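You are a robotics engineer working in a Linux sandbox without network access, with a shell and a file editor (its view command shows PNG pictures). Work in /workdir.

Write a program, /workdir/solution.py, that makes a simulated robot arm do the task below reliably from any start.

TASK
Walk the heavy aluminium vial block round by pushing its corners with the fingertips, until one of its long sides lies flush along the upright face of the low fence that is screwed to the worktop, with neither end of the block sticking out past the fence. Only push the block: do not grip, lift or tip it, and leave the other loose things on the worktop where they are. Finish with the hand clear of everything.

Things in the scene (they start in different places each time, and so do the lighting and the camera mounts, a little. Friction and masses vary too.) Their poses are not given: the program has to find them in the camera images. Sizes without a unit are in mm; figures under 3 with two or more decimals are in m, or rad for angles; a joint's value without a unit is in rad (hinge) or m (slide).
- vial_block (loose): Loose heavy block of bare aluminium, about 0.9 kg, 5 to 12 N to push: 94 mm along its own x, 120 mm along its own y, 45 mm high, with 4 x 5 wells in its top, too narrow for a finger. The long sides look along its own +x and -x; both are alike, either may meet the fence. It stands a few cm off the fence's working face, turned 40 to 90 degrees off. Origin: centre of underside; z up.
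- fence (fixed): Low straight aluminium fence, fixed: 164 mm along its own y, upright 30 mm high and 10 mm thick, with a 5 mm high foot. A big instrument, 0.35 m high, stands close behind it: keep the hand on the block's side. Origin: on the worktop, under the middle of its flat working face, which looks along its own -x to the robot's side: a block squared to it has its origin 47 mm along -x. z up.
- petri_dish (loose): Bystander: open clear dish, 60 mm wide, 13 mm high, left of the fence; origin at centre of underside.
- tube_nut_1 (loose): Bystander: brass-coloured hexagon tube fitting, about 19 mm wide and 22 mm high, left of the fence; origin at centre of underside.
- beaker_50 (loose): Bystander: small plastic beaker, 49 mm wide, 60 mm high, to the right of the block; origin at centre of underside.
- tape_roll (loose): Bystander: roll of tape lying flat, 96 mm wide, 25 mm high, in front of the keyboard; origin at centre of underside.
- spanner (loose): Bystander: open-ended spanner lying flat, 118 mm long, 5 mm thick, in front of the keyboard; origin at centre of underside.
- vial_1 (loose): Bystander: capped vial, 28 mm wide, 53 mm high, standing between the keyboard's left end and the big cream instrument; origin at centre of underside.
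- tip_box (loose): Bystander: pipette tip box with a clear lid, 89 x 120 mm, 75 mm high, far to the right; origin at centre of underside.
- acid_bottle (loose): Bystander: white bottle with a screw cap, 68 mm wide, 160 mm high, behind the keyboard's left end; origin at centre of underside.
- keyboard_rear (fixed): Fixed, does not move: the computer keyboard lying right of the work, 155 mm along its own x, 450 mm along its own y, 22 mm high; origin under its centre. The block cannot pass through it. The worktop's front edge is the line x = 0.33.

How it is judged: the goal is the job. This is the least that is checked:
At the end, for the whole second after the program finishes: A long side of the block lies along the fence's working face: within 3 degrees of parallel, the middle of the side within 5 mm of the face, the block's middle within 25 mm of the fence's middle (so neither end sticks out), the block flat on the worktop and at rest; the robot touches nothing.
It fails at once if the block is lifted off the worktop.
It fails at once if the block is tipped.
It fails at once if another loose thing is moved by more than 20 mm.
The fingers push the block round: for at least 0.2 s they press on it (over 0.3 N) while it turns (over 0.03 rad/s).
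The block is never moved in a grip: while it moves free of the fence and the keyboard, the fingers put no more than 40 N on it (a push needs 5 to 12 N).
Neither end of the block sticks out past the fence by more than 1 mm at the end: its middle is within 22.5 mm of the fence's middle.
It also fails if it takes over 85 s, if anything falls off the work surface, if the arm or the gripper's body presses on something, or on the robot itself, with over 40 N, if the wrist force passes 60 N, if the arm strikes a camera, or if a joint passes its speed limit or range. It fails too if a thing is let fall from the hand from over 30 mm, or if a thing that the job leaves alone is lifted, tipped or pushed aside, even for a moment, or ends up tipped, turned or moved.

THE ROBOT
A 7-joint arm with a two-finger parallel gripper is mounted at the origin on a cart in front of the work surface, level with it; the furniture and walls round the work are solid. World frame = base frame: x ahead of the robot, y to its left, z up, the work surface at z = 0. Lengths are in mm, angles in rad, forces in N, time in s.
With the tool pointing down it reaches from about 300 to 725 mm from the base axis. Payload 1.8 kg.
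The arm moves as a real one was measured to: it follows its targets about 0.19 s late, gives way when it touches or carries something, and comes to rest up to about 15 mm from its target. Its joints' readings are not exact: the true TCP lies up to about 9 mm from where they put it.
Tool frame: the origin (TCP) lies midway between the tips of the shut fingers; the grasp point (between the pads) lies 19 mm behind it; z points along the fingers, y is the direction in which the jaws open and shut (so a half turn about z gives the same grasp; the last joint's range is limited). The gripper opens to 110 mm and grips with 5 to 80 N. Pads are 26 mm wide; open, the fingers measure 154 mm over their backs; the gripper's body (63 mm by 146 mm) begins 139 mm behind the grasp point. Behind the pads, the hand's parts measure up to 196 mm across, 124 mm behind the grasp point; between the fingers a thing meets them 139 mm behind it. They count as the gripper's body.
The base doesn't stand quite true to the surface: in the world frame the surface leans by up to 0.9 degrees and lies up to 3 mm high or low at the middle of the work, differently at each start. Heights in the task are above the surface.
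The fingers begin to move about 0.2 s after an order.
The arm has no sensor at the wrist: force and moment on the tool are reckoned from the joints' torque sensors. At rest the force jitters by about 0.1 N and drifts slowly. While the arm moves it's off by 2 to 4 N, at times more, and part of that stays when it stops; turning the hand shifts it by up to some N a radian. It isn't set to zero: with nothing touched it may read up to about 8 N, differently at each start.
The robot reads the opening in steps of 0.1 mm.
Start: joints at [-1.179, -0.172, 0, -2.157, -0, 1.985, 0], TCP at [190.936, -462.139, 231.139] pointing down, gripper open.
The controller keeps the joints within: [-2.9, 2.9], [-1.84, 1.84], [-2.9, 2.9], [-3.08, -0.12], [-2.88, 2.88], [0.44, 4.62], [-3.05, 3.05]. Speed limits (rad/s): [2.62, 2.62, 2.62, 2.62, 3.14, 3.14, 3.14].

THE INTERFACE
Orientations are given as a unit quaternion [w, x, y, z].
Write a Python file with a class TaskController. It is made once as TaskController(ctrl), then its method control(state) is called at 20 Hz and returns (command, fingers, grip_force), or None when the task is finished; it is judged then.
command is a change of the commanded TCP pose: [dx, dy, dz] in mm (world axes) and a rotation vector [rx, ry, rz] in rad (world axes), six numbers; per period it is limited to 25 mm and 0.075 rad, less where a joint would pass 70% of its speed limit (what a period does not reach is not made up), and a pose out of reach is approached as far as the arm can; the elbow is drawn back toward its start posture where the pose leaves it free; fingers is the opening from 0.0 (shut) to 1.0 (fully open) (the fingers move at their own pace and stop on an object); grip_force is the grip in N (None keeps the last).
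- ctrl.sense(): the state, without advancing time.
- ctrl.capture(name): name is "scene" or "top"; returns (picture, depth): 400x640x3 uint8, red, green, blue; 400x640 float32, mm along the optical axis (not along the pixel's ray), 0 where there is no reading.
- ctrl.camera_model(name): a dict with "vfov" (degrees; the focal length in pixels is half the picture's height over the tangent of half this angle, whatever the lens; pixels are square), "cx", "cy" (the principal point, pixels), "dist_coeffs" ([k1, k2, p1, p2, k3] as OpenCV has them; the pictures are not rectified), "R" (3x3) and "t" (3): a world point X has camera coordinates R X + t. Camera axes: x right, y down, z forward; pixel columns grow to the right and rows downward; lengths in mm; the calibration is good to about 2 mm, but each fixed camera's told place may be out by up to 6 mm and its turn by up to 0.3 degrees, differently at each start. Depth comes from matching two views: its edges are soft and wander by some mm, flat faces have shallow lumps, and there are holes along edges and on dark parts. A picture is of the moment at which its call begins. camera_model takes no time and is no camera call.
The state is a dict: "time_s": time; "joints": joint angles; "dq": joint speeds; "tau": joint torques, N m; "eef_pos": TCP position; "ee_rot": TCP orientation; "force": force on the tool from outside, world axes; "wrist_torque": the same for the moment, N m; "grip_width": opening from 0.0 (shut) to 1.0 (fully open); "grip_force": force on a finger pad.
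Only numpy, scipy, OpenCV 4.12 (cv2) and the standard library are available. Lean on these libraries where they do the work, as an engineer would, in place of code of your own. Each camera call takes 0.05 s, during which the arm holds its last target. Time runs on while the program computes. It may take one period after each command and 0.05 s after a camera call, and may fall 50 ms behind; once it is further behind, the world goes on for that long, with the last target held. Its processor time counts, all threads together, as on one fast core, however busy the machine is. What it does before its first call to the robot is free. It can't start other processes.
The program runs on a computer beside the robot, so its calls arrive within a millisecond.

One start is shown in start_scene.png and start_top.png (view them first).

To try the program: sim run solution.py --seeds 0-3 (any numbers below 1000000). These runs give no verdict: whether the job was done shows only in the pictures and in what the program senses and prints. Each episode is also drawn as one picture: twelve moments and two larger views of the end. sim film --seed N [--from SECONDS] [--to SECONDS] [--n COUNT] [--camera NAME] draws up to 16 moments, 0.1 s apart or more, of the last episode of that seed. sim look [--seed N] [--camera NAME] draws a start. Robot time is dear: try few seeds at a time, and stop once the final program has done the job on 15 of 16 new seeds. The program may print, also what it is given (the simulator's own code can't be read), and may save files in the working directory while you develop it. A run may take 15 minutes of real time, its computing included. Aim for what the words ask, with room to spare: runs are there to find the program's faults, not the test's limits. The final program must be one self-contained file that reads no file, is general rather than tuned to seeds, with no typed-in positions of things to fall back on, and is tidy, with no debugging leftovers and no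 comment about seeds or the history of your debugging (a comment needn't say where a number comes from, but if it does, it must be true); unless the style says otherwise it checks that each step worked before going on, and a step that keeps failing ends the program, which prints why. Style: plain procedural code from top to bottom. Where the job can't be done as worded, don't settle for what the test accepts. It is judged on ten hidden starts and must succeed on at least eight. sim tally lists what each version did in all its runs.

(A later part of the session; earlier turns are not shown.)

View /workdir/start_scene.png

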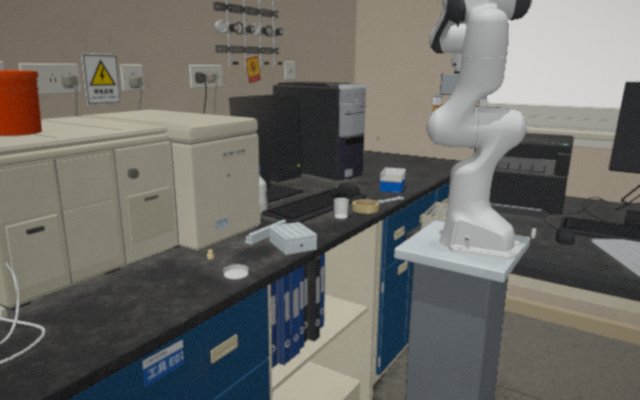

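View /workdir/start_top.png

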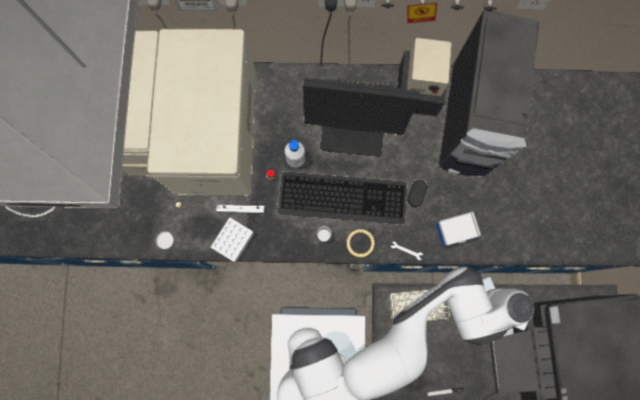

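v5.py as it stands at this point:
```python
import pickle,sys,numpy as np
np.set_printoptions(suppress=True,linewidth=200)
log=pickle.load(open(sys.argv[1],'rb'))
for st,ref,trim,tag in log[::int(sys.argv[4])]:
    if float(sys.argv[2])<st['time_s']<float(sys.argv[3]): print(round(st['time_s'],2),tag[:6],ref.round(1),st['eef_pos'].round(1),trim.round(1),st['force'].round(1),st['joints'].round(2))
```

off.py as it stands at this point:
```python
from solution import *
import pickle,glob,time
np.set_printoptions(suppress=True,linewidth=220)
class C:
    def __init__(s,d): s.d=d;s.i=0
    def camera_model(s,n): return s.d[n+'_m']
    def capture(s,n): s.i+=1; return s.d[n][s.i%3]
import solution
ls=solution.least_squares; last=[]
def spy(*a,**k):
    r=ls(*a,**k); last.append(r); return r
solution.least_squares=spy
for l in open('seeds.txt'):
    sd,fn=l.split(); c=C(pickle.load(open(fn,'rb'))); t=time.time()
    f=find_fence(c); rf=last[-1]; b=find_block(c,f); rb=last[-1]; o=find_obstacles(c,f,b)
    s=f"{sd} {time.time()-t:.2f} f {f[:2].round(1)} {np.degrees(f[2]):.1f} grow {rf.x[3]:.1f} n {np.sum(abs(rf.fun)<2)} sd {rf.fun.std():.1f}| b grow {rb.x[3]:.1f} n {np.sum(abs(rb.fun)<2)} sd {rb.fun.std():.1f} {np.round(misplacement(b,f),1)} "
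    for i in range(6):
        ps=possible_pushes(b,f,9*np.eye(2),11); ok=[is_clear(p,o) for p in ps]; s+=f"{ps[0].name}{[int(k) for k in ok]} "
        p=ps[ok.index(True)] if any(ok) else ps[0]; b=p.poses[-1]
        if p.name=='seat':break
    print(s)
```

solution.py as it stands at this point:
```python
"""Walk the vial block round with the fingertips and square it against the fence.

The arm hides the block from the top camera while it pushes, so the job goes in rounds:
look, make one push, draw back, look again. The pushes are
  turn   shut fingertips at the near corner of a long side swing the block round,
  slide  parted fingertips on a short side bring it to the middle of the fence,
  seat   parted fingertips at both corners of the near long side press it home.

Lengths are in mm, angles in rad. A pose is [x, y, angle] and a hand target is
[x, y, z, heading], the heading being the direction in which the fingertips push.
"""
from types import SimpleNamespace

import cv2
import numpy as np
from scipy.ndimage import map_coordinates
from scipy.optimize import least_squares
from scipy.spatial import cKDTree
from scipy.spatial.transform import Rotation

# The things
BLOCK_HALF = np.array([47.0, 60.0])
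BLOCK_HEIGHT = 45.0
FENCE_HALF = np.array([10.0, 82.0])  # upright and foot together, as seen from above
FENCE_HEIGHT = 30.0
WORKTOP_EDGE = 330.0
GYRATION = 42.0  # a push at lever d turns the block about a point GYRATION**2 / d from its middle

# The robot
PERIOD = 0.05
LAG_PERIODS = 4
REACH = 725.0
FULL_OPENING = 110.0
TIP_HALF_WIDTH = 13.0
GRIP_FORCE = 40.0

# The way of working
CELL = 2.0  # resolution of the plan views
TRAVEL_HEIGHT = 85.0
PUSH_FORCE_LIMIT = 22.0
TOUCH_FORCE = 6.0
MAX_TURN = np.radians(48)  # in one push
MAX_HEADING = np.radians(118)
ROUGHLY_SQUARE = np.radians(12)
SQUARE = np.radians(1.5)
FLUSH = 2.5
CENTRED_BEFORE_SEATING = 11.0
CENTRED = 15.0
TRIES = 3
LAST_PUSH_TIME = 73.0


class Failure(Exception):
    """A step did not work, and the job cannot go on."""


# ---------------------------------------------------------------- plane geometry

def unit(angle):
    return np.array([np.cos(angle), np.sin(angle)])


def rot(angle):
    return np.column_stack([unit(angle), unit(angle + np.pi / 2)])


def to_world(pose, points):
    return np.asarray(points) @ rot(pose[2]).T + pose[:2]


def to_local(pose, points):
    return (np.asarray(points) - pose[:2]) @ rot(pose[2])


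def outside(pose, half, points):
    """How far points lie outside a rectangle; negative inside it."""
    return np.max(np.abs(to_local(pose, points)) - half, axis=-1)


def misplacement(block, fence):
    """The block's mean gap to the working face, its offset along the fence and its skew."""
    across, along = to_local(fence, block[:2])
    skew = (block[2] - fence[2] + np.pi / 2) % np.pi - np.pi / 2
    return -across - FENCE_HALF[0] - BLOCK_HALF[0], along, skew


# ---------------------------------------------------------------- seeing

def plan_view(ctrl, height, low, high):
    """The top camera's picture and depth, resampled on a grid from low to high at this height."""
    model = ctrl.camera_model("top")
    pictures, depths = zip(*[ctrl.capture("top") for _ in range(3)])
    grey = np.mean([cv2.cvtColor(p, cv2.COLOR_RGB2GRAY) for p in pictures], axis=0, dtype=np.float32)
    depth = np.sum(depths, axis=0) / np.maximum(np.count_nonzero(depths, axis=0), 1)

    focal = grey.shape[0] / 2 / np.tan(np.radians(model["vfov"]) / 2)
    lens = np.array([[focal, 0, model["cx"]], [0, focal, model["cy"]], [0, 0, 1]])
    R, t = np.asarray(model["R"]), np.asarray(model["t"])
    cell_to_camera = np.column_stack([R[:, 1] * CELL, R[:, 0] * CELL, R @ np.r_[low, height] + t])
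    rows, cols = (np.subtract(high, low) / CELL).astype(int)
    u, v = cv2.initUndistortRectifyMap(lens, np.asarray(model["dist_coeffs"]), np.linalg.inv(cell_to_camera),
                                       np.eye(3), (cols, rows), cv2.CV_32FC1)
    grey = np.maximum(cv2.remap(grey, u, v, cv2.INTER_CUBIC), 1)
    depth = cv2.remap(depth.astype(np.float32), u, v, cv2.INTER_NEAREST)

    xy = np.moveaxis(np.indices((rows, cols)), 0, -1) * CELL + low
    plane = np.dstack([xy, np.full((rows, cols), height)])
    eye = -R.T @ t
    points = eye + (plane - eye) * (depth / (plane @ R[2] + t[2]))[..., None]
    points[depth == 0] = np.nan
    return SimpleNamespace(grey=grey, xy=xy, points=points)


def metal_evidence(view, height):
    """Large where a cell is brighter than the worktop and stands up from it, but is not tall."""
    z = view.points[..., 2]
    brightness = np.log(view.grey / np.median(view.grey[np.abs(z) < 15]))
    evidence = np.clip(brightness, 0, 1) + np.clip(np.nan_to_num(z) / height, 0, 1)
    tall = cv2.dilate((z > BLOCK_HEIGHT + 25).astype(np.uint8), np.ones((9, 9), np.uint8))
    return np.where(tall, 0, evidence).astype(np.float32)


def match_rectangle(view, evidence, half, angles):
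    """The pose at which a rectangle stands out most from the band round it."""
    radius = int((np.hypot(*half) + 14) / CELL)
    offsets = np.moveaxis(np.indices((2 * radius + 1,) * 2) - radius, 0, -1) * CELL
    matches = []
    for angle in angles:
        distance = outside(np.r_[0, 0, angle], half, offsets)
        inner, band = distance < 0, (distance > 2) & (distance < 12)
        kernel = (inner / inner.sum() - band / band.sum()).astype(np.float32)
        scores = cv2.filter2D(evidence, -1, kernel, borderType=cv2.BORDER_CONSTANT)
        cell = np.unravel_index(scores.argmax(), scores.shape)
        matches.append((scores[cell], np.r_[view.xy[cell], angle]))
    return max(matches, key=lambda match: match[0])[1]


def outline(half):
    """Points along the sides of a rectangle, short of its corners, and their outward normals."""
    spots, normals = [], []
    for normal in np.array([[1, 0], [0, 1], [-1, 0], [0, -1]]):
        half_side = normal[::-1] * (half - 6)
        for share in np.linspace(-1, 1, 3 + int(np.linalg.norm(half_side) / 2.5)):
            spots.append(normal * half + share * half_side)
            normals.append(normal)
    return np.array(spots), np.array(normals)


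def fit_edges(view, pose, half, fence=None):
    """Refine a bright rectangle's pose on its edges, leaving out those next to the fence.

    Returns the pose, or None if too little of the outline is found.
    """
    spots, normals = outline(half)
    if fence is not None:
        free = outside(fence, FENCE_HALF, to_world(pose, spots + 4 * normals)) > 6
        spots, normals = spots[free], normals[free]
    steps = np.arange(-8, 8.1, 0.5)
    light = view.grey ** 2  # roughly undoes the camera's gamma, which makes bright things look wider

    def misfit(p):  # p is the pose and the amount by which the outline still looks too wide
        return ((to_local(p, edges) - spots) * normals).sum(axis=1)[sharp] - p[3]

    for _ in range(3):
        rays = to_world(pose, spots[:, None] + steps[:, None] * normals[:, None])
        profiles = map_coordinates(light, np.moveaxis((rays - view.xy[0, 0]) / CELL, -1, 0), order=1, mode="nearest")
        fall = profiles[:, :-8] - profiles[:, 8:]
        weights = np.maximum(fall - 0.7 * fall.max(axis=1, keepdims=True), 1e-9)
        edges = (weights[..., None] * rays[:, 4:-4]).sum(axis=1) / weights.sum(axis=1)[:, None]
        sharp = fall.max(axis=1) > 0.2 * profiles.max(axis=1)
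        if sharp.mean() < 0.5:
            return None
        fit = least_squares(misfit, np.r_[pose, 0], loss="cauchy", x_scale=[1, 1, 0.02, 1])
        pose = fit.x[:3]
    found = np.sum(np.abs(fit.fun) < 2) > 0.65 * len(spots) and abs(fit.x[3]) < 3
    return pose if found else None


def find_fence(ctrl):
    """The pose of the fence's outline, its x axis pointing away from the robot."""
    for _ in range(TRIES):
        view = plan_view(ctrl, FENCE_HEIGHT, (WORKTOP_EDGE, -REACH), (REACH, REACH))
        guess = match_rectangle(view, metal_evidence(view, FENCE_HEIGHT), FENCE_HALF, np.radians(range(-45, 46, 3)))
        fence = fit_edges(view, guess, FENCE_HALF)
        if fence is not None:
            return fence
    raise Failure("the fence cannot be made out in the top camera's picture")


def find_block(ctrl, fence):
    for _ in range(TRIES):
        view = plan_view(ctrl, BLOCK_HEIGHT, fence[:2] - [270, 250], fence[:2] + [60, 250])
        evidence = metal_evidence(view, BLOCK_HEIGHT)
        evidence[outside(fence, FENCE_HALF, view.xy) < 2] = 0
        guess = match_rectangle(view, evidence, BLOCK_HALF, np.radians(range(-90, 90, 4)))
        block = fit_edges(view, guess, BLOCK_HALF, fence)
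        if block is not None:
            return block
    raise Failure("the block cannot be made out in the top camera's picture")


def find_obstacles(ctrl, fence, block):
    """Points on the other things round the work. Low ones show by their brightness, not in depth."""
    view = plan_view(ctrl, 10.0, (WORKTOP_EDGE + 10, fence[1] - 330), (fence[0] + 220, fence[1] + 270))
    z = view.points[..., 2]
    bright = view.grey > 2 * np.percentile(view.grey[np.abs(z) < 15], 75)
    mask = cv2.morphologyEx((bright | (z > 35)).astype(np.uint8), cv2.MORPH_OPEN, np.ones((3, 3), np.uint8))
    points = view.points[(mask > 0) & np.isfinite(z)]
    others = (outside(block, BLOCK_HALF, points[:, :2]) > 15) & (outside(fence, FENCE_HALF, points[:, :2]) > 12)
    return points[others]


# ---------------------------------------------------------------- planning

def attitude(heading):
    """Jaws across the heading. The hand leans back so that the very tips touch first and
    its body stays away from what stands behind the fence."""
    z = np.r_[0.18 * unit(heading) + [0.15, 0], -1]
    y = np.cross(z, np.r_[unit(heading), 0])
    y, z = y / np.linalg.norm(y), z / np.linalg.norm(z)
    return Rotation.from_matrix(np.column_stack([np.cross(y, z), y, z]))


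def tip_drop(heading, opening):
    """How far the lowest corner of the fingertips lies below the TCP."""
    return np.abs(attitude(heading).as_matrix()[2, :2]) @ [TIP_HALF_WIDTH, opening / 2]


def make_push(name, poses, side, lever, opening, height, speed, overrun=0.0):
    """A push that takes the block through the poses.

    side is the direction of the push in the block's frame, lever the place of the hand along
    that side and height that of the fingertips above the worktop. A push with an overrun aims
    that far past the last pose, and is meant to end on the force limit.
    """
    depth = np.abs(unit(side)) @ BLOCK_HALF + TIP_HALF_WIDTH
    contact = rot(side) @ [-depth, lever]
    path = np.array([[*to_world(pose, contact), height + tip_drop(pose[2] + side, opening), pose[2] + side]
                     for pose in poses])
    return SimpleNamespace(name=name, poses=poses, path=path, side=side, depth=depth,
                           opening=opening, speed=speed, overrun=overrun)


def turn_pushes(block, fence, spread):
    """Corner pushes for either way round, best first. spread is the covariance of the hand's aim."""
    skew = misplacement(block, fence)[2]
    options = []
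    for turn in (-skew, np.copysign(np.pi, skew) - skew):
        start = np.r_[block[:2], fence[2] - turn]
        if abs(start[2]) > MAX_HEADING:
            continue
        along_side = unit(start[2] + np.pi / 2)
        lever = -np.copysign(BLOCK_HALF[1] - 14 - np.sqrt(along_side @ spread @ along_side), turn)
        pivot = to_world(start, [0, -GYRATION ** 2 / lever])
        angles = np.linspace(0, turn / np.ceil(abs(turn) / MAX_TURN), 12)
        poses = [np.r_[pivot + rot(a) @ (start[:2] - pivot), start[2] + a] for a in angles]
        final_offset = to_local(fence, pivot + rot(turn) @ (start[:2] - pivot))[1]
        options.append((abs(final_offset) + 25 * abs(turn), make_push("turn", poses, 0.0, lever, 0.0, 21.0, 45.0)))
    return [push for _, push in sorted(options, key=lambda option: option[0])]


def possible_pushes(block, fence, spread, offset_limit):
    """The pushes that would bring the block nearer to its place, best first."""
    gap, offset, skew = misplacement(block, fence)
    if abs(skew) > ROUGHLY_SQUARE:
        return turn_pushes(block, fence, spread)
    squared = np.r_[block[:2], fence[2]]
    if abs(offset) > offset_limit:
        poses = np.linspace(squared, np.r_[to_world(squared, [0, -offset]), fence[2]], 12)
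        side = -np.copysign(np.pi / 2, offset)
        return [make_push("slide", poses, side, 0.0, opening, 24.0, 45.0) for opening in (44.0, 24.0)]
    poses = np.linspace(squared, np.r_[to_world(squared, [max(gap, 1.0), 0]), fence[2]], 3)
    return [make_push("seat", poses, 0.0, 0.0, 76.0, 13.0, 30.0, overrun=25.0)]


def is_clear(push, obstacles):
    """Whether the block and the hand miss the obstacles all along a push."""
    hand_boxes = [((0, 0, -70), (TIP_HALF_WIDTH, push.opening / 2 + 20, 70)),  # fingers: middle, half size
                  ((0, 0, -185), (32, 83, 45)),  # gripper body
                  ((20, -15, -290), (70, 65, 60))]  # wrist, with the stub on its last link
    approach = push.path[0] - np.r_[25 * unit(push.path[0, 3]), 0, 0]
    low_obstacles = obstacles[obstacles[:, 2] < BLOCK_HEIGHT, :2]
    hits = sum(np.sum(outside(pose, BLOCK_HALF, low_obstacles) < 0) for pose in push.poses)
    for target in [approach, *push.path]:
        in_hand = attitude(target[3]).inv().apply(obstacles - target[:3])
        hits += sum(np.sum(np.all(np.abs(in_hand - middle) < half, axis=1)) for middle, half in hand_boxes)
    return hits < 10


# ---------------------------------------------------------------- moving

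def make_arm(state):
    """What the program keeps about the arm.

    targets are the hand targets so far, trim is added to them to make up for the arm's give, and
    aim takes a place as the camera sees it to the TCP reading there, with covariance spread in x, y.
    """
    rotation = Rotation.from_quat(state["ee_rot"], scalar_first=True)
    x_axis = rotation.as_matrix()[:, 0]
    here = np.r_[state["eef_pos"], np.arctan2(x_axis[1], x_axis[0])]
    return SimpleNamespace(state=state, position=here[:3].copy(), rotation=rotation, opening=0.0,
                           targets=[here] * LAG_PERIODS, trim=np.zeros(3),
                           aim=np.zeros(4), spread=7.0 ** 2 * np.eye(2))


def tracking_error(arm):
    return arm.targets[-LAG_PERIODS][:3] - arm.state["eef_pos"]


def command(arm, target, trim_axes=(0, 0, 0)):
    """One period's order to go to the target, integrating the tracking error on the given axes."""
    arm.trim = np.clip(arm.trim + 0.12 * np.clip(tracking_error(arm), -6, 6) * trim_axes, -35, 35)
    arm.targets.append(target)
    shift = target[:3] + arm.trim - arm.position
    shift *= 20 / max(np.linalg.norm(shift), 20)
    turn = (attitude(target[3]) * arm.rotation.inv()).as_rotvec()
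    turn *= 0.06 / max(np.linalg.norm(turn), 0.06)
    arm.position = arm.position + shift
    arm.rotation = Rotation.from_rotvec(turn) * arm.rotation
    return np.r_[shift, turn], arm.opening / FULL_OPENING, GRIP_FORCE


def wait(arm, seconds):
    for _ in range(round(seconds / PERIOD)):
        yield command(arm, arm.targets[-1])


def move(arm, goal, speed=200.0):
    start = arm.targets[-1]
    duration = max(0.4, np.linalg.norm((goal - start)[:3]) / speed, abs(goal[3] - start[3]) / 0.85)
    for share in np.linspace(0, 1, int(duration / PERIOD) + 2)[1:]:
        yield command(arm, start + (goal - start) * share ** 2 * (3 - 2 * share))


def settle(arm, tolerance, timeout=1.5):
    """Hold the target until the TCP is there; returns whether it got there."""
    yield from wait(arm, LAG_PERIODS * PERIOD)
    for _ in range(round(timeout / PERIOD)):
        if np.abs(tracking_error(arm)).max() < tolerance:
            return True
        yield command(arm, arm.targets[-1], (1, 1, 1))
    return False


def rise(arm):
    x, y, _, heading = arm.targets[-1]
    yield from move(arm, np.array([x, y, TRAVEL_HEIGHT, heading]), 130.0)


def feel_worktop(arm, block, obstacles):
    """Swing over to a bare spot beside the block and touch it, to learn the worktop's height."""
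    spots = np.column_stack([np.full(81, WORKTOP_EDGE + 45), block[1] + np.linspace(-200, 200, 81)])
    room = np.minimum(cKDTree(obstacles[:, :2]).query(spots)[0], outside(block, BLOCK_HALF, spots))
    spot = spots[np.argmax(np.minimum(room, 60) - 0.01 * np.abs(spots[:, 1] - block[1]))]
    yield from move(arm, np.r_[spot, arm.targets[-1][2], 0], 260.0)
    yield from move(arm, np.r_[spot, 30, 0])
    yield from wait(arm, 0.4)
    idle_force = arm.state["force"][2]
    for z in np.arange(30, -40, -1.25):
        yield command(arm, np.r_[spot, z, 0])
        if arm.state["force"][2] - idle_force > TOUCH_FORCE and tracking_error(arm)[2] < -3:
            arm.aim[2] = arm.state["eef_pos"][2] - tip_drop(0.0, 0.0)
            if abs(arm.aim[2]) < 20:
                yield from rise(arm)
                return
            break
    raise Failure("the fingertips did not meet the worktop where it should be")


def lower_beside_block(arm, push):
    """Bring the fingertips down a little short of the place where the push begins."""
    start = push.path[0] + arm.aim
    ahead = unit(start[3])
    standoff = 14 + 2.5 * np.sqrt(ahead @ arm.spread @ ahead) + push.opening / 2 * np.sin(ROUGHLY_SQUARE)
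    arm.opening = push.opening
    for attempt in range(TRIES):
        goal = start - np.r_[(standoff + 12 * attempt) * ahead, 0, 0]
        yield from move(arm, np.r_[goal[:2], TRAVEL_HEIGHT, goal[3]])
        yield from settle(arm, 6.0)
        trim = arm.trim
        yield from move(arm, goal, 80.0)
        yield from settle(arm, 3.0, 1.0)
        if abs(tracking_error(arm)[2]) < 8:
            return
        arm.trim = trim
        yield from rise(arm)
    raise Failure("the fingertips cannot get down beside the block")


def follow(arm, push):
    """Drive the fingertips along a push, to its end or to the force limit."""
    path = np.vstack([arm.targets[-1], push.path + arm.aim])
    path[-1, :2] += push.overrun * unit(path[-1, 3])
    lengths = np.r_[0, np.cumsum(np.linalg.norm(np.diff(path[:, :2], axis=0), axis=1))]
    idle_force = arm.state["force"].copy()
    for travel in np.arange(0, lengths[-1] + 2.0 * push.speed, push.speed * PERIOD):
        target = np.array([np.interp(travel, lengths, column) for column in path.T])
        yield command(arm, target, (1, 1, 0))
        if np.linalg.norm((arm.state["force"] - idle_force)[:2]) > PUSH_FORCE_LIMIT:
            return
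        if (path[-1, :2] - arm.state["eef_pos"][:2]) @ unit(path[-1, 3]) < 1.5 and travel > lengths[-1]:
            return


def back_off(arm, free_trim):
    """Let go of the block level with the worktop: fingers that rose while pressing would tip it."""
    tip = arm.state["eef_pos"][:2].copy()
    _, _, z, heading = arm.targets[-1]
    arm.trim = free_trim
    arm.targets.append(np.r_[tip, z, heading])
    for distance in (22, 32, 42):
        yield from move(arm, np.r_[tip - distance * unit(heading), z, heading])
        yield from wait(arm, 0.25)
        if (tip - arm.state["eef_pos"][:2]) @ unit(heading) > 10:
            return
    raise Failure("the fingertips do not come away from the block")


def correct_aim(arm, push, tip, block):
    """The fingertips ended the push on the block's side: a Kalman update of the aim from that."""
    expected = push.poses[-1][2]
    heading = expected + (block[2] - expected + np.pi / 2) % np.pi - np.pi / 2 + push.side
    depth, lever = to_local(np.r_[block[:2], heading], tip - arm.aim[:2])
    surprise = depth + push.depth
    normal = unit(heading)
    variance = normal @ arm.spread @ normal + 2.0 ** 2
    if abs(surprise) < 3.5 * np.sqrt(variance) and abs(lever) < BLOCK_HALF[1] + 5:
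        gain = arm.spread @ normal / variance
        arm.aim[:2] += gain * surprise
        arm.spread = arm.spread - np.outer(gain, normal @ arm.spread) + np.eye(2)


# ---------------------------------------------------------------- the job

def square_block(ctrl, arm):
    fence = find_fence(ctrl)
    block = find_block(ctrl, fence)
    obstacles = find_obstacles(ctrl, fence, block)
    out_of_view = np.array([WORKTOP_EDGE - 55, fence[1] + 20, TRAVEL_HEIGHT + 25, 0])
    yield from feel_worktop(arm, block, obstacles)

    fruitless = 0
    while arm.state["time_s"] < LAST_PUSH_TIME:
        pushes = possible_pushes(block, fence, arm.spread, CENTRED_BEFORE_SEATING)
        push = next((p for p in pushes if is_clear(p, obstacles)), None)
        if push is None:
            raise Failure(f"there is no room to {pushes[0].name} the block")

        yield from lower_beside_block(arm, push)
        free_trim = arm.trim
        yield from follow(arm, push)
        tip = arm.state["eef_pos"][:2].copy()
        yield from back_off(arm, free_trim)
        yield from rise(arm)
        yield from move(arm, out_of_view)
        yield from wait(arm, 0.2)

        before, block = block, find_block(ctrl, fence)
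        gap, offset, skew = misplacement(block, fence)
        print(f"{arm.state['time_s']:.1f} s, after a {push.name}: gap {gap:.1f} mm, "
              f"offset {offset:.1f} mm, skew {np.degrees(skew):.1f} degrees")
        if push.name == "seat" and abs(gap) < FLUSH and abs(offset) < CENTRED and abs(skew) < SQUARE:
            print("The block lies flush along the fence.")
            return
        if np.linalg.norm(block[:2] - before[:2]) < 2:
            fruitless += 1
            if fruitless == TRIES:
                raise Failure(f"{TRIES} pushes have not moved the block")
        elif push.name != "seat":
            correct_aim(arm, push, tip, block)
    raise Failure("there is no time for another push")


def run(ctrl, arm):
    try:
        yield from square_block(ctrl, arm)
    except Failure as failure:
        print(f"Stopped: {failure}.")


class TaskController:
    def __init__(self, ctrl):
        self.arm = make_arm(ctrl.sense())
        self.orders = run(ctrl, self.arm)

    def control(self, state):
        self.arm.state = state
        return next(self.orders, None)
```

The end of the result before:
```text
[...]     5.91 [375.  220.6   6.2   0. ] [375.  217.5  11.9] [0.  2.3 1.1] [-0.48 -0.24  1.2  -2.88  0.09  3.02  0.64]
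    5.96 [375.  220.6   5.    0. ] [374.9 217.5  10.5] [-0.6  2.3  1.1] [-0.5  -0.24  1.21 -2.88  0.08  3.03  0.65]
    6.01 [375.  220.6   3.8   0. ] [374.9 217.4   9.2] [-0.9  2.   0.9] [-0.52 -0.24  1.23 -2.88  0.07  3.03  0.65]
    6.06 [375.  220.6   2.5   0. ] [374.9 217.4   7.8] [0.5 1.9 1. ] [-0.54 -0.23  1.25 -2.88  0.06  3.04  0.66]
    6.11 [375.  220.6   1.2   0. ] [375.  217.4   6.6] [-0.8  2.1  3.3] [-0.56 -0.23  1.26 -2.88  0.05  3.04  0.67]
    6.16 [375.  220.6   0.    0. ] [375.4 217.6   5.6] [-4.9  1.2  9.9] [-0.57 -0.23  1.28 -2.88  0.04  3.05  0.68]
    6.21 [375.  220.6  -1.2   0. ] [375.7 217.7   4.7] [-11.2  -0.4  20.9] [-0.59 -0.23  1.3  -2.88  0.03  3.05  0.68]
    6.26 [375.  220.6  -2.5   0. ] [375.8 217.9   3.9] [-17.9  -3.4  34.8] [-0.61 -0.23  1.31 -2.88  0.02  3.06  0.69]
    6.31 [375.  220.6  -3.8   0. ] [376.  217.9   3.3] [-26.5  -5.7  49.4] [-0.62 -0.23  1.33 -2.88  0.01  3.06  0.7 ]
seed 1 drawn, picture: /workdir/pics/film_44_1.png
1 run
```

```bash
cd /workdir; python3 - <<'E'
s=open('solution.py').read()
def rep(a,b):
    global s
    assert s.count(a)==1,(s.count(a),a); s=s.replace(a,b)
def between(a,b,new):
    global s
    i=s.index(a); j=s.index(b,i); s=s[:i]+new+s[j:]
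rep("WORKTOP_EDGE = 330.0\n","WORKTOP_EDGE = 330.0\nLOW_THINGS_HEIGHT = 22.0  # keyboard, tube nut and dish\n")
rep("TOUCH_FORCE = 6.0\n","TOUCH_FORCE = 4.0\nTOUCH_SPEED = 6.0  # the arm is stiff along the fingers, so it must meet the worktop slowly\n")
rep("TRAVEL_HEIGHT = 85.0\n","TRAVEL_HEIGHT = 85.0\nPUSH_HEIGHT = 17.0\nRAISED_PUSH_HEIGHT = LOW_THINGS_HEIGHT + 7\n")
between("def find_obstacles","# ------",'''def find_obstacles(ctrl, fence, block):
    """Points on the other things round the work, and the places of the bright ones among them.

    Depth is too coarse to measure the low things, so they are all given the same height.
    """
    view = plan_view(ctrl, 10.0, (WORKTOP_EDGE + 10, fence[1] - 330), (fence[0] + 220, fence[1] + 270))
    z = view.points[..., 2]
    worktop = np.abs(z) < 15
    rise_above = cv2.medianBlur(np.nan_to_num(z - np.median(z[worktop])).astype(np.float32), 5)
    bright = view.grey > 2 * np.percentile(view.grey[worktop], 75)
    others = (outside(block, BLOCK_HALF, view.points[..., :2]) > 15) & \\
             (outside(fence, FENCE_HALF, view.points[..., :2]) > 12)
    points = np.dstack([view.points[..., :2], np.where(rise_above > 35, z, LOW_THINGS_HEIGHT)])
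    return SimpleNamespace(points=points[others & (bright | (rise_above > 15))],
                           bystanders=points[others & bright & (rise_above < BLOCK_HEIGHT), :2])


''')
between("def attitude","def make_push",'''def attitude(target):
    """Jaws across the heading, and the hand leaning back so that the very tips touch first.
    Further in from the worktop's edge it also leans away from what stands behind the fence."""
    ahead = unit(target[3])
    lean = 0.18 * ahead + [np.interp(target[0] - WORKTOP_EDGE, [60, 140], [0, 0.16]), 0]
    z = np.r_[lean, -1]
    y = np.cross(z, np.r_[ahead, 0])
    y, z = y / np.linalg.norm(y), z / np.linalg.norm(z)
    return Rotation.from_matrix(np.column_stack([np.cross(y, z), y, z]))


def tip_drop(target, opening):
    """How far the lowest corner of the fingertips lies below the TCP."""
    return np.abs(attitude(target).as_matrix()[2, :2]) @ [TIP_HALF_WIDTH, opening / 2]


''')
rep('''    path = np.array([[*to_world(pose, contact), height + tip_drop(pose[2] + side, opening), pose[2] + side]
                     for pose in poses])
''','''    path = np.array([[*to_world(pose, contact), height, pose[2] + side] for pose in poses])
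    path[:, 2] += max(tip_drop(target, opening) for target in path)
''')
rep('''        options.append((abs(final_offset) + 25 * abs(turn), make_push("turn", poses, 0.0, lever, 0.0, 21.0, 45.0)))
    return [push for _, push in sorted(options, key=lambda option: option[0])]
''','''        options.append((abs(final_offset) + 25 * abs(turn), poses, lever))
    return [make_push("turn", poses, side=0.0, lever=lever, opening=0.0, height=height, speed=45.0)
            for _, poses, lever in sorted(options, key=lambda option: option[0])
            for height in (PUSH_HEIGHT, RAISED_PUSH_HEIGHT)]
''')
rep('''        return [make_push("slide", poses, side, 0.0, opening, 24.0, 45.0) for opening in (44.0, 24.0)]
''','''        return [make_push("slide", poses, side=side, lever=0.0, opening=opening, height=height, speed=45.0)
                for opening, height in ((44.0, PUSH_HEIGHT), (26.0, RAISED_PUSH_HEIGHT))]
''')
rep('''[make_push("seat", poses, 0.0, 0.0, 76.0, 13.0, 30.0, overrun=25.0)]''','''[make_push("seat", poses, side=0.0, lever=0.0, opening=76.0, height=PUSH_HEIGHT, speed=30.0, overrun=25.0)]''')
rep("def possible_pushes(block, fence, spread, offset_limit)","def possible_pushes(block, fence, spread)")
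rep("abs(offset) > offset_limit","abs(offset) > CENTRED_BEFORE_SEATING")
rep("arm.spread, CENTRED_BEFORE_SEATING)","arm.spread)")
between("def is_clear","# ------",'''def is_clear(push, obstacles):
    """Whether the block misses the bystanders, and the hand everything, all along a push."""
    hand_boxes = [((0, 0, -70), (TIP_HALF_WIDTH + 8, push.opening / 2 + 18, 70)),  # fingers: middle, half size
                  ((0, 0, -185), (32, 75, 45)),  # gripper body
                  ((20, -15, -290), (70, 65, 60))]  # wrist, with the stub on its last link
    approach = push.path[0] - np.r_[30 * unit(push.path[0, 3]), 0, 0]
    hits = [np.sum(outside(pose, BLOCK_HALF, obstacles.bystanders) < 0) for pose in push.poses]
    for target in [approach, *push.path]:
        in_hand = attitude(target).inv().apply(obstacles.points - target[:3])
        hits += [np.sum(np.all(np.abs(in_hand - middle) < half, axis=1)) for middle, half in hand_boxes]
    return max(hits) < 8  # a few stray depth points do not count


''')
rep("attitude(target[3]) * arm","attitude(target) * arm")
between("def move(","def settle",'''def move(arm, goal, speed=200.0):
    """Go smoothly to the goal, along an arc about the base so that the wrist keeps away from it."""
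    start, end = [np.r_[np.hypot(t[0], t[1]), np.arctan2(t[1], t[0]), t[2:]] for t in (arm.targets[-1], goal)]
    duration = max(0.4, np.linalg.norm((goal - arm.targets[-1])[:3]) / speed, abs(end[3] - start[3]) / 0.85)
    for share in np.linspace(0, 1, int(duration / PERIOD) + 2)[1:]:
        radius, bearing, z, heading = start + (end - start) * share ** 2 * (3 - 2 * share)
        yield command(arm, np.r_[radius * unit(bearing), z, heading])


''')
between("def feel_worktop","def lower_beside",'''def feel_worktop(arm, block, obstacles):
    """Swing over to a bare spot beside the block and touch it, to learn the worktop's height."""
    spots = np.column_stack([np.full(81, WORKTOP_EDGE + 55), block[1] + np.linspace(-200, 200, 81)])
    room = np.minimum(cKDTree(obstacles.points[:, :2]).query(spots)[0], outside(block, BLOCK_HALF, spots))
    spot = spots[np.argmax(np.minimum(room, 60) - 0.01 * np.abs(spots[:, 1] - block[1]))]
    yield from move(arm, np.r_[spot, arm.targets[-1][2], 0], 260.0)
    yield from move(arm, np.r_[spot, 45, 0])
    z = 21.0
    yield from move(arm, np.r_[spot, z, 0], 35.0)
    yield from wait(arm, 0.4)
    idle_force = arm.state["force"][2]
    pressing = 0
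    while pressing < 3:
        if arm.state["force"][2] - idle_force > TOUCH_FORCE:
            pressing += 1
        else:
            pressing, z = 0, z - TOUCH_SPEED * PERIOD
        if z < -25:
            raise Failure("the fingertips did not meet the worktop where it should be")
        yield command(arm, np.r_[spot, z, 0])
    arm.aim[2] = arm.state["eef_pos"][2] - tip_drop(arm.targets[-1], 0.0)
    yield from rise(arm)


''')
rep("[WORKTOP_EDGE - 55, fence[1] + 20, TRAVEL_HEIGHT + 25, 0]","[WORKTOP_EDGE - 75, fence[1] + 90, TRAVEL_HEIGHT + 15, 0]")
open('solution.py','w').write(s)
o=open('off.py').read().replace('np.eye(2),11','np.eye(2)'); open('off.py','w').write(o)
E
python3 off.py | sed 's/ f \[.*\] turn\[/ turn[/;' | cut -c1-150; python3 off.py | awk '{print $1}' >/dev/null; cat solution.py dbg_tail.py > dbg.py; sim run dbg.py --seeds 1,21,35
```

```text
6: 0.32 turn[1, 1] slide[1, 1] seat[1] 
7: 0.34 turn[1, 1] slide[1, 1] seat[1] 
8: 0.30 turn[1, 1] slide[1, 1] seat[1] 
9: 0.31 turn[1, 1] slide[1, 1] seat[1] 
10: 0.31 turn[1, 1] slide[1, 1] seat[1] 
11: 0.31 turn[1, 1] slide[1, 1] seat[1] 
12: 0.32 turn[1, 1] seat[1] 
13: 0.31 turn[1, 1] slide[1, 1] seat[1] 
14: 0.31 turn[1, 1] slide[1, 1] seat[1] 
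15: 0.30 turn[1, 1] seat[1] 
16: 0.30 turn[1, 1] slide[1, 1] seat[1] 
17: 0.30 turn[1, 1] slide[1, 1] seat[1] 
18: 0.29 turn[1, 1] slide[1, 1] seat[1] 
19: 0.29 turn[1, 1] slide[1, 1] seat[1] 
20: 0.31 turn[1, 1] slide[1, 1] seat[1] 
21: 0.31 turn[1, 1] slide[1, 1] seat[1] 
22: 0.30 turn[1, 1] slide[1, 1] seat[1] 
23: 0.29 turn[1, 1] slide[1, 1] seat[1] 
24: 0.29 turn[1, 1] slide[1, 1] seat[1] 
25: 0.30 turn[1, 1] slide[1, 1] seat[1] 
26: 0.29 turn[1, 1] slide[1, 1] seat[1] 
27: 0.29 turn[1, 1] slide[1, 1] seat[1] 
28: 0.31 turn[1, 1] slide[1, 1] seat[1] 
29: 0.30 turn[1, 1] seat[1] 
30: 0.31 turn[1, 1] slide[1, 1] seat[1] 
31: 0.30 turn[1, 1] slide[1, 1] seat[1] 
32: 0.29 turn[1, 1] slide[1, 1] seat[1] 
33: 0.29 turn[1, 1] slide[1, 1] seat[1] 
34: 0.29 turn[1, 1] slide[1, 1] seat[1] 
35: 0.29 turn[1, 1] slide[1, 1] seat[1] 
seed 1: ran (43.78 s, 0.62 s of it while the program computed)
  peaks (forces smoothed over 0.04 s; joint_speed as a share of its limit): {'wrist_N': 24.37, 'joint_speed': 0.64}
  printed:
       turn h 94->53 T 3.1 Fmax 4.4 Fz -2.7..1.1 dz -1.6..3.2 trim [5. 8. 0.] aim [0.  0.  3.4]
    18.7 s, after a turn: gap 34.9 mm, offset 27.7 mm, skew 42.4 degrees
          vs plan [-0.2  0.4] 2.1 tip [-60.   43.1] daim [0.2 0.2]
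       turn h 55->13 T 2.4 Fmax 4.6 Fz -2.1..0.9 dz 0.8..5.8 trim [6. 3. 2.] aim [0.2 0.2 3.4]
    25.9 s, after a turn: gap 9.4 mm, offset 39.8 mm, skew 0.6 degrees
          vs plan [-4.9 -0.9] 0.6 tip [-59.3  46.4] daim [ 5.4 -2.9]
       slide h -77->-77 T 1.8 Fmax 5.7 Fz -1.2..1.3 dz -6.3..2.8 trim [ -1. -10.  -1.] aim [ 5.6 -2.7  3.4]
    34.0 s, after a slide: gap 14.3 mm, offset 3.8 mm, skew -0.9 degrees
          vs plan [-5.7  2.5] -0.9 tip [ 3.2 72.4] daim [ 0.8 -1.7]
       seat h 13->13 T 3.0 Fmax 22.4 Fz -1.1..11.5 dz -1.3..3.5 trim [26. 15.  0.] aim [ 6.4 -4.4  3.4]
    42.2 s, after a seat: gap 0.0 mm, offset 4.0 mm, skew -0.1 degrees
    The block lies flush along the fence.
       J [-1.18 -0.61 -0.32 -2.74 -0.3   1.99 -1.4 ] [ 1.08  0.5   0.54 -1.76  0.32  2.83  2.37] data/log30852709.pkl
seed 21: ran (42.3 s, 0.6 s of it while the program computed)
  peaks (forces smoothed over 0.04 s; joint_speed as a share of its limit): {'wrist_N': 24.57, 'joint_speed': 0.41}
  printed:
       turn h 42->16 T 2.0 Fmax 4.4 Fz -1.9..0.3 dz -0.7..4.4 trim [4. 2. 0.] aim [0.  0.  4.1]
    16.4 s, after a turn: gap 30.0 mm, offset 61.1 mm, skew 22.9 degrees
          vs plan [3.  3.6] -2.8 tip [-60.5  34.5] daim [-6.3 -1.5]
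       turn h 14->-9 T 1.7 Fmax 3.1 Fz -1.4..1.6 dz -1.2..4.7 trim [6. 1. 1.] aim [-6.3 -1.5  4.1]
    22.9 s, after a turn: gap 14.8 mm, offset 66.9 mm, skew 1.2 degrees
          vs plan [-2.1  2.5] 1.2 tip [-59.3  44.4] daim [ 1.5 -2.9]
       slide h -99->-99 T 2.4 Fmax 3.5 Fz -1.2..1.5 dz -5.0..0.5 trim [-4. -8.  0.] aim [-4.9 -4.4  4.1]
    32.5 s, after a slide: gap 18.5 mm, offset -0.4 mm, skew -1.7 degrees
          vs plan [-3.7  0.2] -1.7 tip [ 1.4 73.2] daim [0.  1.7]
       seat h -9->-9 T 3.5 Fmax 22.2 Fz -1.2..8.9 dz -0.4..3.5 trim [33. -5.  1.] aim [-4.9 -2.7  4.1]
    40.7 s, after a seat: gap 1.1 mm, offset 0.4 mm, skew -0.0 degrees
    The block lies flush along the fence.
       J [-1.18 -0.57 -0.17 -2.66 -0.36  1.99 -0.  ] [ 1.08  0.66  0.61 -1.54  0.23  2.81  2.7 ] data/log92050386.pkl
seed 35: ran (42.78 s, 0.62 s of it while the program computed)
  peaks (forces smoothed over 0.04 s; joint_speed as a share of its limit): {'wrist_N': 23.42, 'joint_speed': 0.67}
  printed:
       turn h -36->-12 T 1.9 Fmax 3.7 Fz -2.6..1.4 dz -5.2..1.9 trim [-1. -4.  0.] aim [0.  0.  2.7]
    16.5 s, after a turn: gap 41.2 mm, offset -47.4 mm, skew -27.3 degrees
          vs plan [-3.6 -1.8] -2.7 tip [-59.6 -38.6] daim [ 4.6 -1.2]
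       turn h -14->13 T 1.7 Fmax 4.1 Fz -2.8..1.2 dz -0.4..3.2 trim [5. 1. 1.] aim [ 4.6 -1.2  2.7]
    23.3 s, after a turn: gap 21.6 mm, offset -54.4 mm, skew -2.2 degrees
          vs plan [-0.7 -2.2] -2.2 tip [-59.6 -40.9] daim [1. 2.]
       slide h 103->103 T 2.1 Fmax 5.3 Fz -2.3..0.1 dz 0.3..2.1 trim [2. 5. 1.] aim [5.6 0.9 2.7]
    32.9 s, after a slide: gap 22.9 mm, offset 3.4 mm, skew -0.3 degrees
          vs plan [-2.   3.1] -0.3 tip [  3.2 -73.5] daim [ 0.1 -3.2]
       seat h 13->13 T 3.2 Fmax 21.6 Fz -1.1..9.5 dz -6.6..4.4 trim [26. 20.  2.] aim [ 5.7 -2.3  2.7]
    41.2 s, after a seat: gap 0.5 mm, offset -0.0 mm, skew 0.0 degrees
    The block lies flush along the fence.
       J [-1.18 -0.7  -0.49 -2.9  -0.31  1.99 -1.91] [ 0.78  0.05  0.74 -2.16  0.37  2.91  1.61] data/log8055828.pkl
seed 1 drawn, picture: /workdir/pics/film_47_1.png
seed 21 drawn, picture: /workdir/pics/film_47_21.png
seed 35 drawn, picture: /workdir/pics/film_47_35.png
3 run
```

View /workdir/pics/film_47_21.png

```bash
cd /workdir; python3 v5.py data/log8055828.pkl 33.5 40 3 | cut -c1-120; python3 v5.py data/log8055828.pkl 7 11 4| cut -c1-120; python3 - <<'E'
import pickle,numpy as np
for n in ('8055828','30852709'):
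    L=pickle.load(open(f'data/log{n}.pkl','rb')); dq=np.abs([l[0]['dq'] for l in L])/[2.62,2.62,2.62,2.62,3.14,3.14,3.14]
    i=np.unravel_index(dq.argmax(),dq.shape); print(i,dq.max(),L[i[0]][0]['time_s'],L[i[0]][3],L[i[0]][1])
E
```

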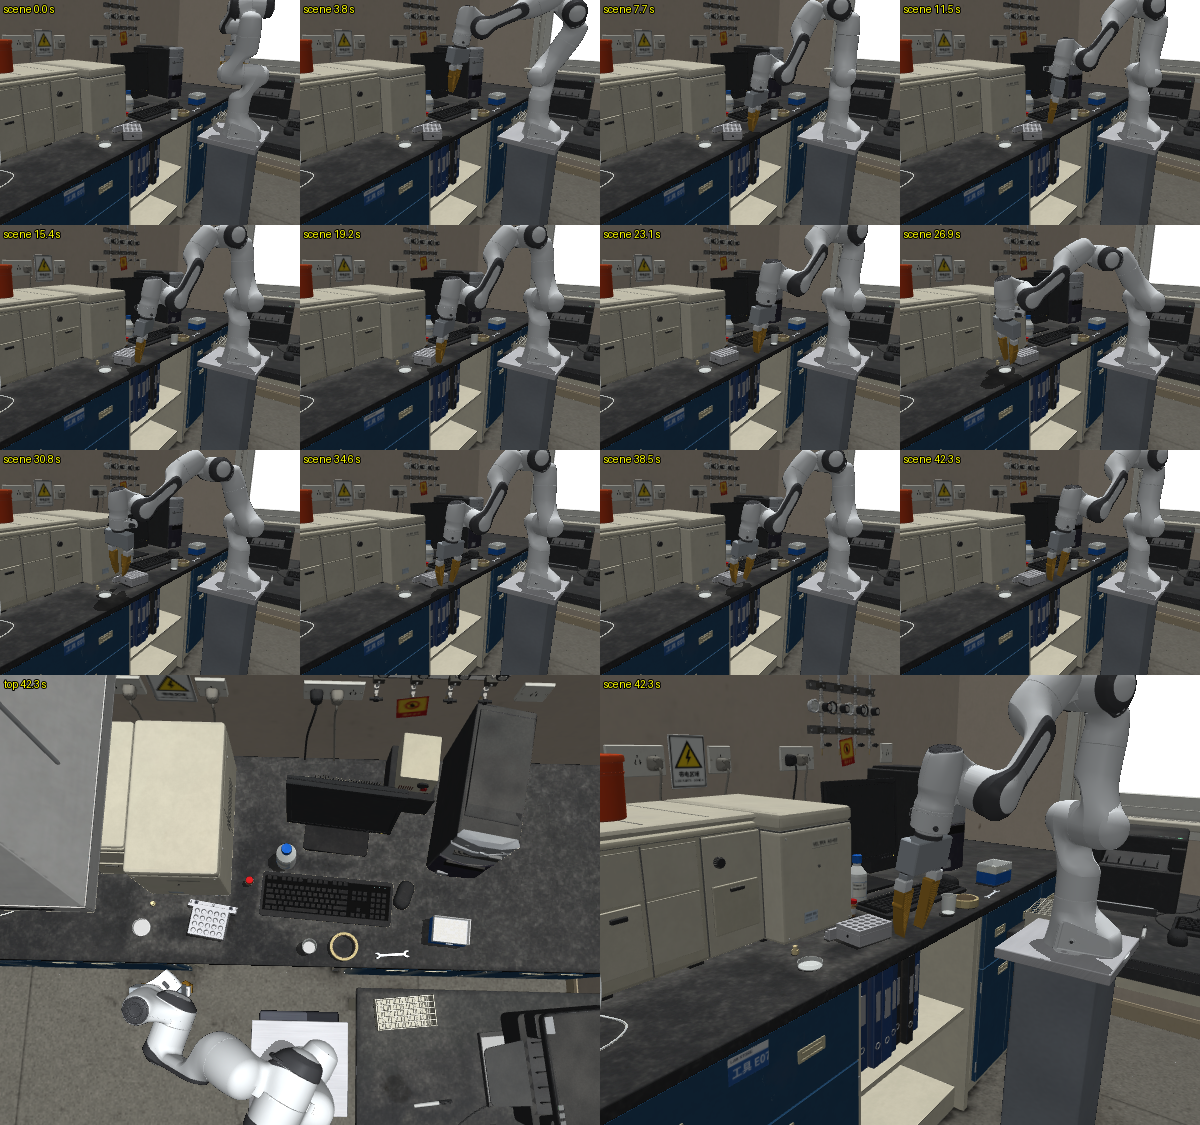

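```text
33.51 lower_ [297.2 342.2  94.5   0.1] [272.8 380.8  98.5] [4.  0.8 0.9] [-2.9  2.5 -1.1] [ 0.58 -0.21  0.45 -2.58 -0.08
33.66 lower_ [323.1 309.   90.5   0.1] [295.9 355.6  94.8] [4.  0.8 0.9] [-2.1  2.2  0. ] [ 0.58 -0.21  0.37 -2.6  -0.08
33.81 lower_ [342.8 278.4  87.1   0.2] [324.6 322.7  89.5] [4.  0.8 0.9] [-0.7  2.3 -0.4] [ 0.57 -0.22  0.27 -2.63 -0.08
33.96 lower_ [352.8 260.5  85.1   0.2] [347.9 288.9  84.4] [4.  0.8 0.9] [-1.1  1.  -0.2] [ 0.56 -0.23  0.18 -2.67 -0.08
34.11 lower_ [353.5 259.1  85.    0.2] [359.7 265.6  81.7] [4.  0.8 0.9] [ 0.3 -0.2 -0.7] [ 0.56 -0.24  0.12 -2.69 -0.08
34.26 lower_ [353.5 259.1  85.    0.2] [360.8 260.1  81.6] [3.2 0.6 1.3] [-1.5  2.  -0.8] [ 0.55 -0.25  0.11 -2.7  -0.08
34.41 lower_ [353.5 259.1  85.    0.2] [359.9 261.   82.8] [1.1 0.2 2.4] [-0.7  1.8 -0.6] [ 0.56 -0.25  0.11 -2.7  -0.08
34.56 lower_ [353.5 259.1  82.3   0.2] [358.5 261.8  83.9] [ 0.4 -0.1  2.7] [-0.2  1.2 -0.4] [ 0.56 -0.26  0.11 -2.71 -0
34.71 lower_ [353.5 259.1  70.5   0.2] [357.  261.5  83.3] [ 0.4 -0.1  2.7] [ 0.2  1.  -0.2] [ 0.56 -0.26  0.11 -2.71 -0
34.86 lower_ [353.5 259.1  53.7   0.2] [356.  260.8  78.6] [ 0.4 -0.1  2.7] [-1.5  1.   0.2] [ 0.56 -0.26  0.11 -2.73 -0
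35.01 lower_ [353.5 259.1  36.9   0.2] [354.3 260.6  66.5] [ 0.4 -0.1  2.7] [-1.1  1.9  1. ] [ 0.56 -0.24  0.11 -2.75 -0
35.16 lower_ [353.5 259.1  25.    0.2] [352.5 260.4  49.5] [ 0.4 -0.1  2.7] [-0.7  1.7  0.2] [ 0.56 -0.19  0.11 -2.76 -0
35.31 lower_ [353.5 259.1  22.3   0.2] [351.7 259.7  34.2] [ 0.4 -0.1  2.7] [-0.6  1.8  0.1] [ 0.56 -0.15  0.11 -2.77 -0
35.46 lower_ [353.5 259.1  22.3   0.2] [350.6 259.   25.6] [ 0.4 -0.1  2.7] [-1.6  1.5  0.1] [ 0.55 -0.12  0.11 -2.77 -0
35.61 lower_ [353.5 259.1  22.3   0.2] [350.4 258.5  24. ] [1.5 0.1 1.8] [-1.   1.8  0.9] [ 0.55 -0.12  0.1  -2.77 -0.17
35.76 follow [355.  259.4  22.3   0.2] [351.4 258.3  24.3] [2.5 0.3 1.6] [-1.6  1.7  0.4] [ 0.55 -0.12  0.1  -2.77 -0.17
35.91 follow [359.4 260.5  22.3   0.2] [352.9 257.7  24.7] [3.1 0.7 1.6] [-1.7  1.3 -0.2] [ 0.55 -0.12  0.1  -2.77 -0.17
36.06 follow [363.8 261.5  22.3   0.2] [356.9 258.4  25.8] [4.  1.4 1.6] [-1.7  0.6  0.5] [ 0.55 -0.11  0.09 -2.76 -0.17
36.21 follow [368.2 262.5  22.3   0.2] [362.2 260.2  26.6] [4.8 2.  1.6] [-1.6  0.7 -0.4] [ 0.55 -0.1   0.09 -2.74 -0.18
36.36 follow [372.5 263.5  22.3   0.2] [367.8 262.3  26.7] [5.2 2.3 1.6] [-1.7  2.1 -0.6] [ 0.55 -0.09  0.08 -2.73 -0.18
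36.51 follow [376.9 264.5  22.3   0.2] [372.9 264.1  26.4] [5.3 2.3 1.6] [-2.7  1.6 -0.4] [ 0.55 -0.07  0.08 -2.71 -0.18
36.66 follow [381.3 265.5  22.3   0.2] [377.7 265.4  26.2] [5.1 2.  1.6] [-1.6  1.1 -0.5] [ 0.55 -0.06  0.08 -2.7  -0.18
36.81 follow [385.7 266.5  22.3   0.2] [382.  266.5  25.9] [4.8 1.7 1.6] [-4.   1.3  0.5] [ 0.55 -0.05  0.07 -2.69 -0.18
36.96 follow [390.1 267.5  22.3   0.2] [383.9 267.2  25. ] [4.8 1.3 1.6] [-4.1  1.7  1. ] [ 0.55 -0.04  0.07 -2.68 -0.18
37.11 follow [394.5 268.5  22.3   0.2] [386.9 267.7  24.8] [5.7 1.1 1.6] [-4.7  2.   0.6] [ 0.55 -0.03  0.07 -2.67 -0.18
37.26 follow [398.9 269.5  22.3   0.2] [391.2 267.8  24.9] [6.9 1.1 1.6] [-4.6  1.6  0.6] [ 0.55 -0.03  0.06 -2.66 -0.19
37.41 follow [403.2 270.5  22.3   0.2] [396.1 267.6  24.7] [8.  1.5 1.6] [-4.2  2.3  0.1] [ 0.55 -0.02  0.06 -2.65 -0.21
37.56 follow [407.6 271.5  22.3   0.2] [401.3 267.5  24.6] [8.9 2.3 1.6] [-4.4  1.5  0.5] [ 0.55 -0.01  0.05 -2.64 -0.22
37.71 follow [412.  272.5  22.3   0.2] [405.7 267.5  24.2] [9.5 3.5 1.6] [-9.5  1.1  3.5] [ 0.55  0.    0.05 -2.63 -0.24
37.86 follow [416.4 273.5  22.3   0.2] [405.7 267.6  23. ] [10.8  5.   1.6] [-9.6 -0.3  3. ] [ 0.56  0.01  0.05 -2.63 -0
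38.01 follow [420.8 274.5  22.3   0.2] [406.  267.8  22.4] [12.9  6.9  1.6] [-12.7  -1.5   4.9] [ 0.56  0.01  0.04 -2.63
38.16 follow [425.2 275.5  22.3   0.2] [406.2 268.1  21.3] [15.1  9.   1.6] [-16.4  -2.8   7.2] [ 0.57  0.01  0.04 -2.63
38.31 follow [426.8 275.8  22.3   0.2] [406.3 268.6  19.8] [17.3 11.1  1.6] [-18.8  -3.7   8.7] [ 0.57  0.02  0.03 -2.62
38.46 follow [426.8 275.8  22.3   0.2] [406.3 269.2  18.2] [19.4 13.3  1.6] [-19.3  -4.4   8.2] [ 0.58  0.03  0.03 -2.62
38.61 follow [426.8 275.8  22.3   0.2] [406.3 269.6  16.9] [21.6 15.5  1.6] [-19.8  -6.    8.5] [ 0.58  0.03  0.03 -2.61
38.76 follow [426.8 275.8  22.3   0.2] [406.3 269.9  16.2] [23.7 17.6  1.6] [-20.5  -6.3   9.4] [ 0.58  0.04  0.03 -2.61
38.91 follow [426.8 275.8  22.3   0.2] [406.4 270.1  15.7] [25.9 19.7  1.6] [-21.3  -7.1   9.9] [ 0.59  0.04  0.02 -2.6 
39.06 back_o [400.8 268.8  22.3   0.2] [405.6 270.   15.1] [1.9 0.1 1.6] [-11.7  -4.7   4. ] [ 0.59  0.04  0.02 -2.6  -0
39.21 back_o [390.4 266.5  22.3   0.2] [403.4 269.4  15.1] [1.9 0.1 1.6] [-1.2  1.1 -0.8] [ 0.59  0.04  0.02 -2.61 -0.27
39.36 back_o [384.9 265.2  22.3   0.2] [399.5 268.2  17.3] [1.9 0.1 1.6] [ 0.3  2.9 -2.3] [ 0.59  0.02  0.02 -2.62 -0.24
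39.51 back_o [384.9 265.2  22.3   0.2] [395.2 265.4  19. ] [1.9 0.1 1.6] [-0.8  2.7 -1.1] [ 0.59  0.    0.02 -2.64 -0.23
39.66  [384.9 265.2  24.1   0.2] [393.1 263.9  19.9] [1.9 0.1 1.6] [-0.7  3.  -1.5] [ 0.59 -0.01  0.02 -2.65 -0.23  2.78
39.81  [384.9 265.2  44.4   0.2] [393.3 264.2  21.3] [1.9 0.1 1.6] [ 0.   3.  -1.9] [ 0.59 -0.01  0.02 -2.65 -0.22  2.78
39.96  [384.9 265.2  71.5   0.2] [395.9 266.5  31.3] [1.9 0.1 1.6] [-1.   1.7 -1.9] [ 0.59 -0.04  0.02 -2.65 -0.2   2.77
7.12 feel_w [385.  106.9   9.    0. ] [384.6 110.   12.2] [0. 0. 0.] [-1.   1.9  1.3] [-0.08 -0.19  0.43 -2.9   0.1   2.
7.32 feel_w [385.  106.9   7.8   0. ] [384.7 110.   11. ] [0. 0. 0.] [-0.6  1.6  1. ] [-0.08 -0.19  0.43 -2.9   0.1   2.
7.52 feel_w [385.  106.9   6.6   0. ] [384.8 110.    9.8] [0. 0. 0.] [-0.   1.   0.6] [-0.08 -0.18  0.43 -2.9   0.09  2.
7.72 feel_w [385.  106.9   5.4   0. ] [384.8 110.    8.6] [0. 0. 0.] [-0.4  1.3  0.2] [-0.08 -0.18  0.43 -2.9   0.08  2.
7.92 feel_w [385.  106.9   4.2   0. ] [384.9 109.9   7.4] [0. 0. 0.] [-0.1  1.4 -0.1] [-0.08 -0.17  0.43 -2.9   0.07  2.
8.12 feel_w [385.  106.9   3.    0. ] [385.  109.8   6.2] [0. 0. 0.] [-1.4  1.7 -0.7] [-0.09 -0.17  0.43 -2.9   0.07  2.
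8.32 feel_w [385.  106.9   1.8   0. ] [385.1 109.9   5.7] [0. 0. 0.] [-2.9  2.3  0.6] [-0.09 -0.16  0.43 -2.9   0.06  2.
8.52 feel_w [385.  106.9   0.6   0. ] [385.2 109.9   5.5] [0. 0. 0.] [-3.6  2.1  2.4] [-0.09 -0.16  0.43 -2.9   0.05  2.
8.72 feel_w [385.  106.9  -0.6   0. ] [385.3 109.9   5.3] [0. 0. 0.] [-4.3  2.7  3.6] [-0.09 -0.16  0.43 -2.9   0.05  2.
8.92 feel_w [385.  106.9  -1.8   0. ] [385.3 109.9   5.1] [0. 0. 0.] [-4.8  2.4  5.6] [-0.09 -0.16  0.43 -2.9   0.04  2.
9.12 feel_w [385.  106.9  -0.5   0. ] [385.3 109.9   5. ] [0. 0. 0.] [-5.4  2.9  7.2] [-0.09 -0.16  0.43 -2.9   0.03  2.
9.32 feel_w [385.  106.9  23.5   0. ] [385.8 109.7   5.5] [0. 0. 0.] [-4.6  2.7  3.1] [-0.08 -0.16  0.41 -2.9   0.03  2.
9.52 feel_w [385.  106.9  59.7   0. ] [387.7 107.5  15.3] [0. 0. 0.] [-1.5 -0.1 -2.7] [-0.04 -0.19  0.37 -2.89  0.06  2.
9.72 feel_w [385.  106.9  83.7   0. ] [391.5 106.2  47.6] [0. 0. 0.] [-1.7  1.  -0.2] [ 0.01 -0.3   0.33 -2.87  0.09  2.
9.92 lower_ [381.8 120.3  85.   -0.1] [395.1 107.2  78.5] [0. 0. 0.] [-1.4  0.2  0. ] [ 0.03 -0.39  0.31 -2.85  0.11  2.
10.12 lower_ [367.1 166.2  85.   -0.2] [390.4 120.4  84.3] [0. 0. 0.] [-0.5 -1.3  0.4] [ 0.04 -0.42  0.35 -2.85  0.11  2
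10.32 lower_ [342.1 218.9  85.   -0.5] [371.7 165.2  83.2] [0. 0. 0.] [-0.7 -0.1  0.2] [ 0.05 -0.42  0.5  -2.82  0.12  2
10.52 lower_ [319.4 254.4  85.   -0.6] [344.8 220.   85.7] [0. 0. 0.] [-1.2  2.  -1.2] [ 0.07 -0.41  0.65 -2.76  0.12  2
10.72 lower_ [315.6 259.7  85.   -0.6] [321.8 256.3  86.6] [0. 0. 0.] [-1.8  3.  -0. ] [ 0.09 -0.39  0.73 -2.71  0.12  2
10.92 lower_ [315.6 259.7  82.3  -0.6] [317.6 262.6  85.3] [0. 0. 0.] [-2.   0.7  1.3] [ 0.11 -0.37  0.73 -2.7   0.11  2
(np.int64(471), np.int64(6)) 0.6663774472752446 24.7417 lower_beside_block [406.85789404 253.58256294  91.19775617   1.0533652 ]
(np.int64(347), np.int64(6)) 0.6407717836673252 18.0583  [2.83816177e+02 4.08328113e+02 9.54921112e+01 2.80128032e-01]
```

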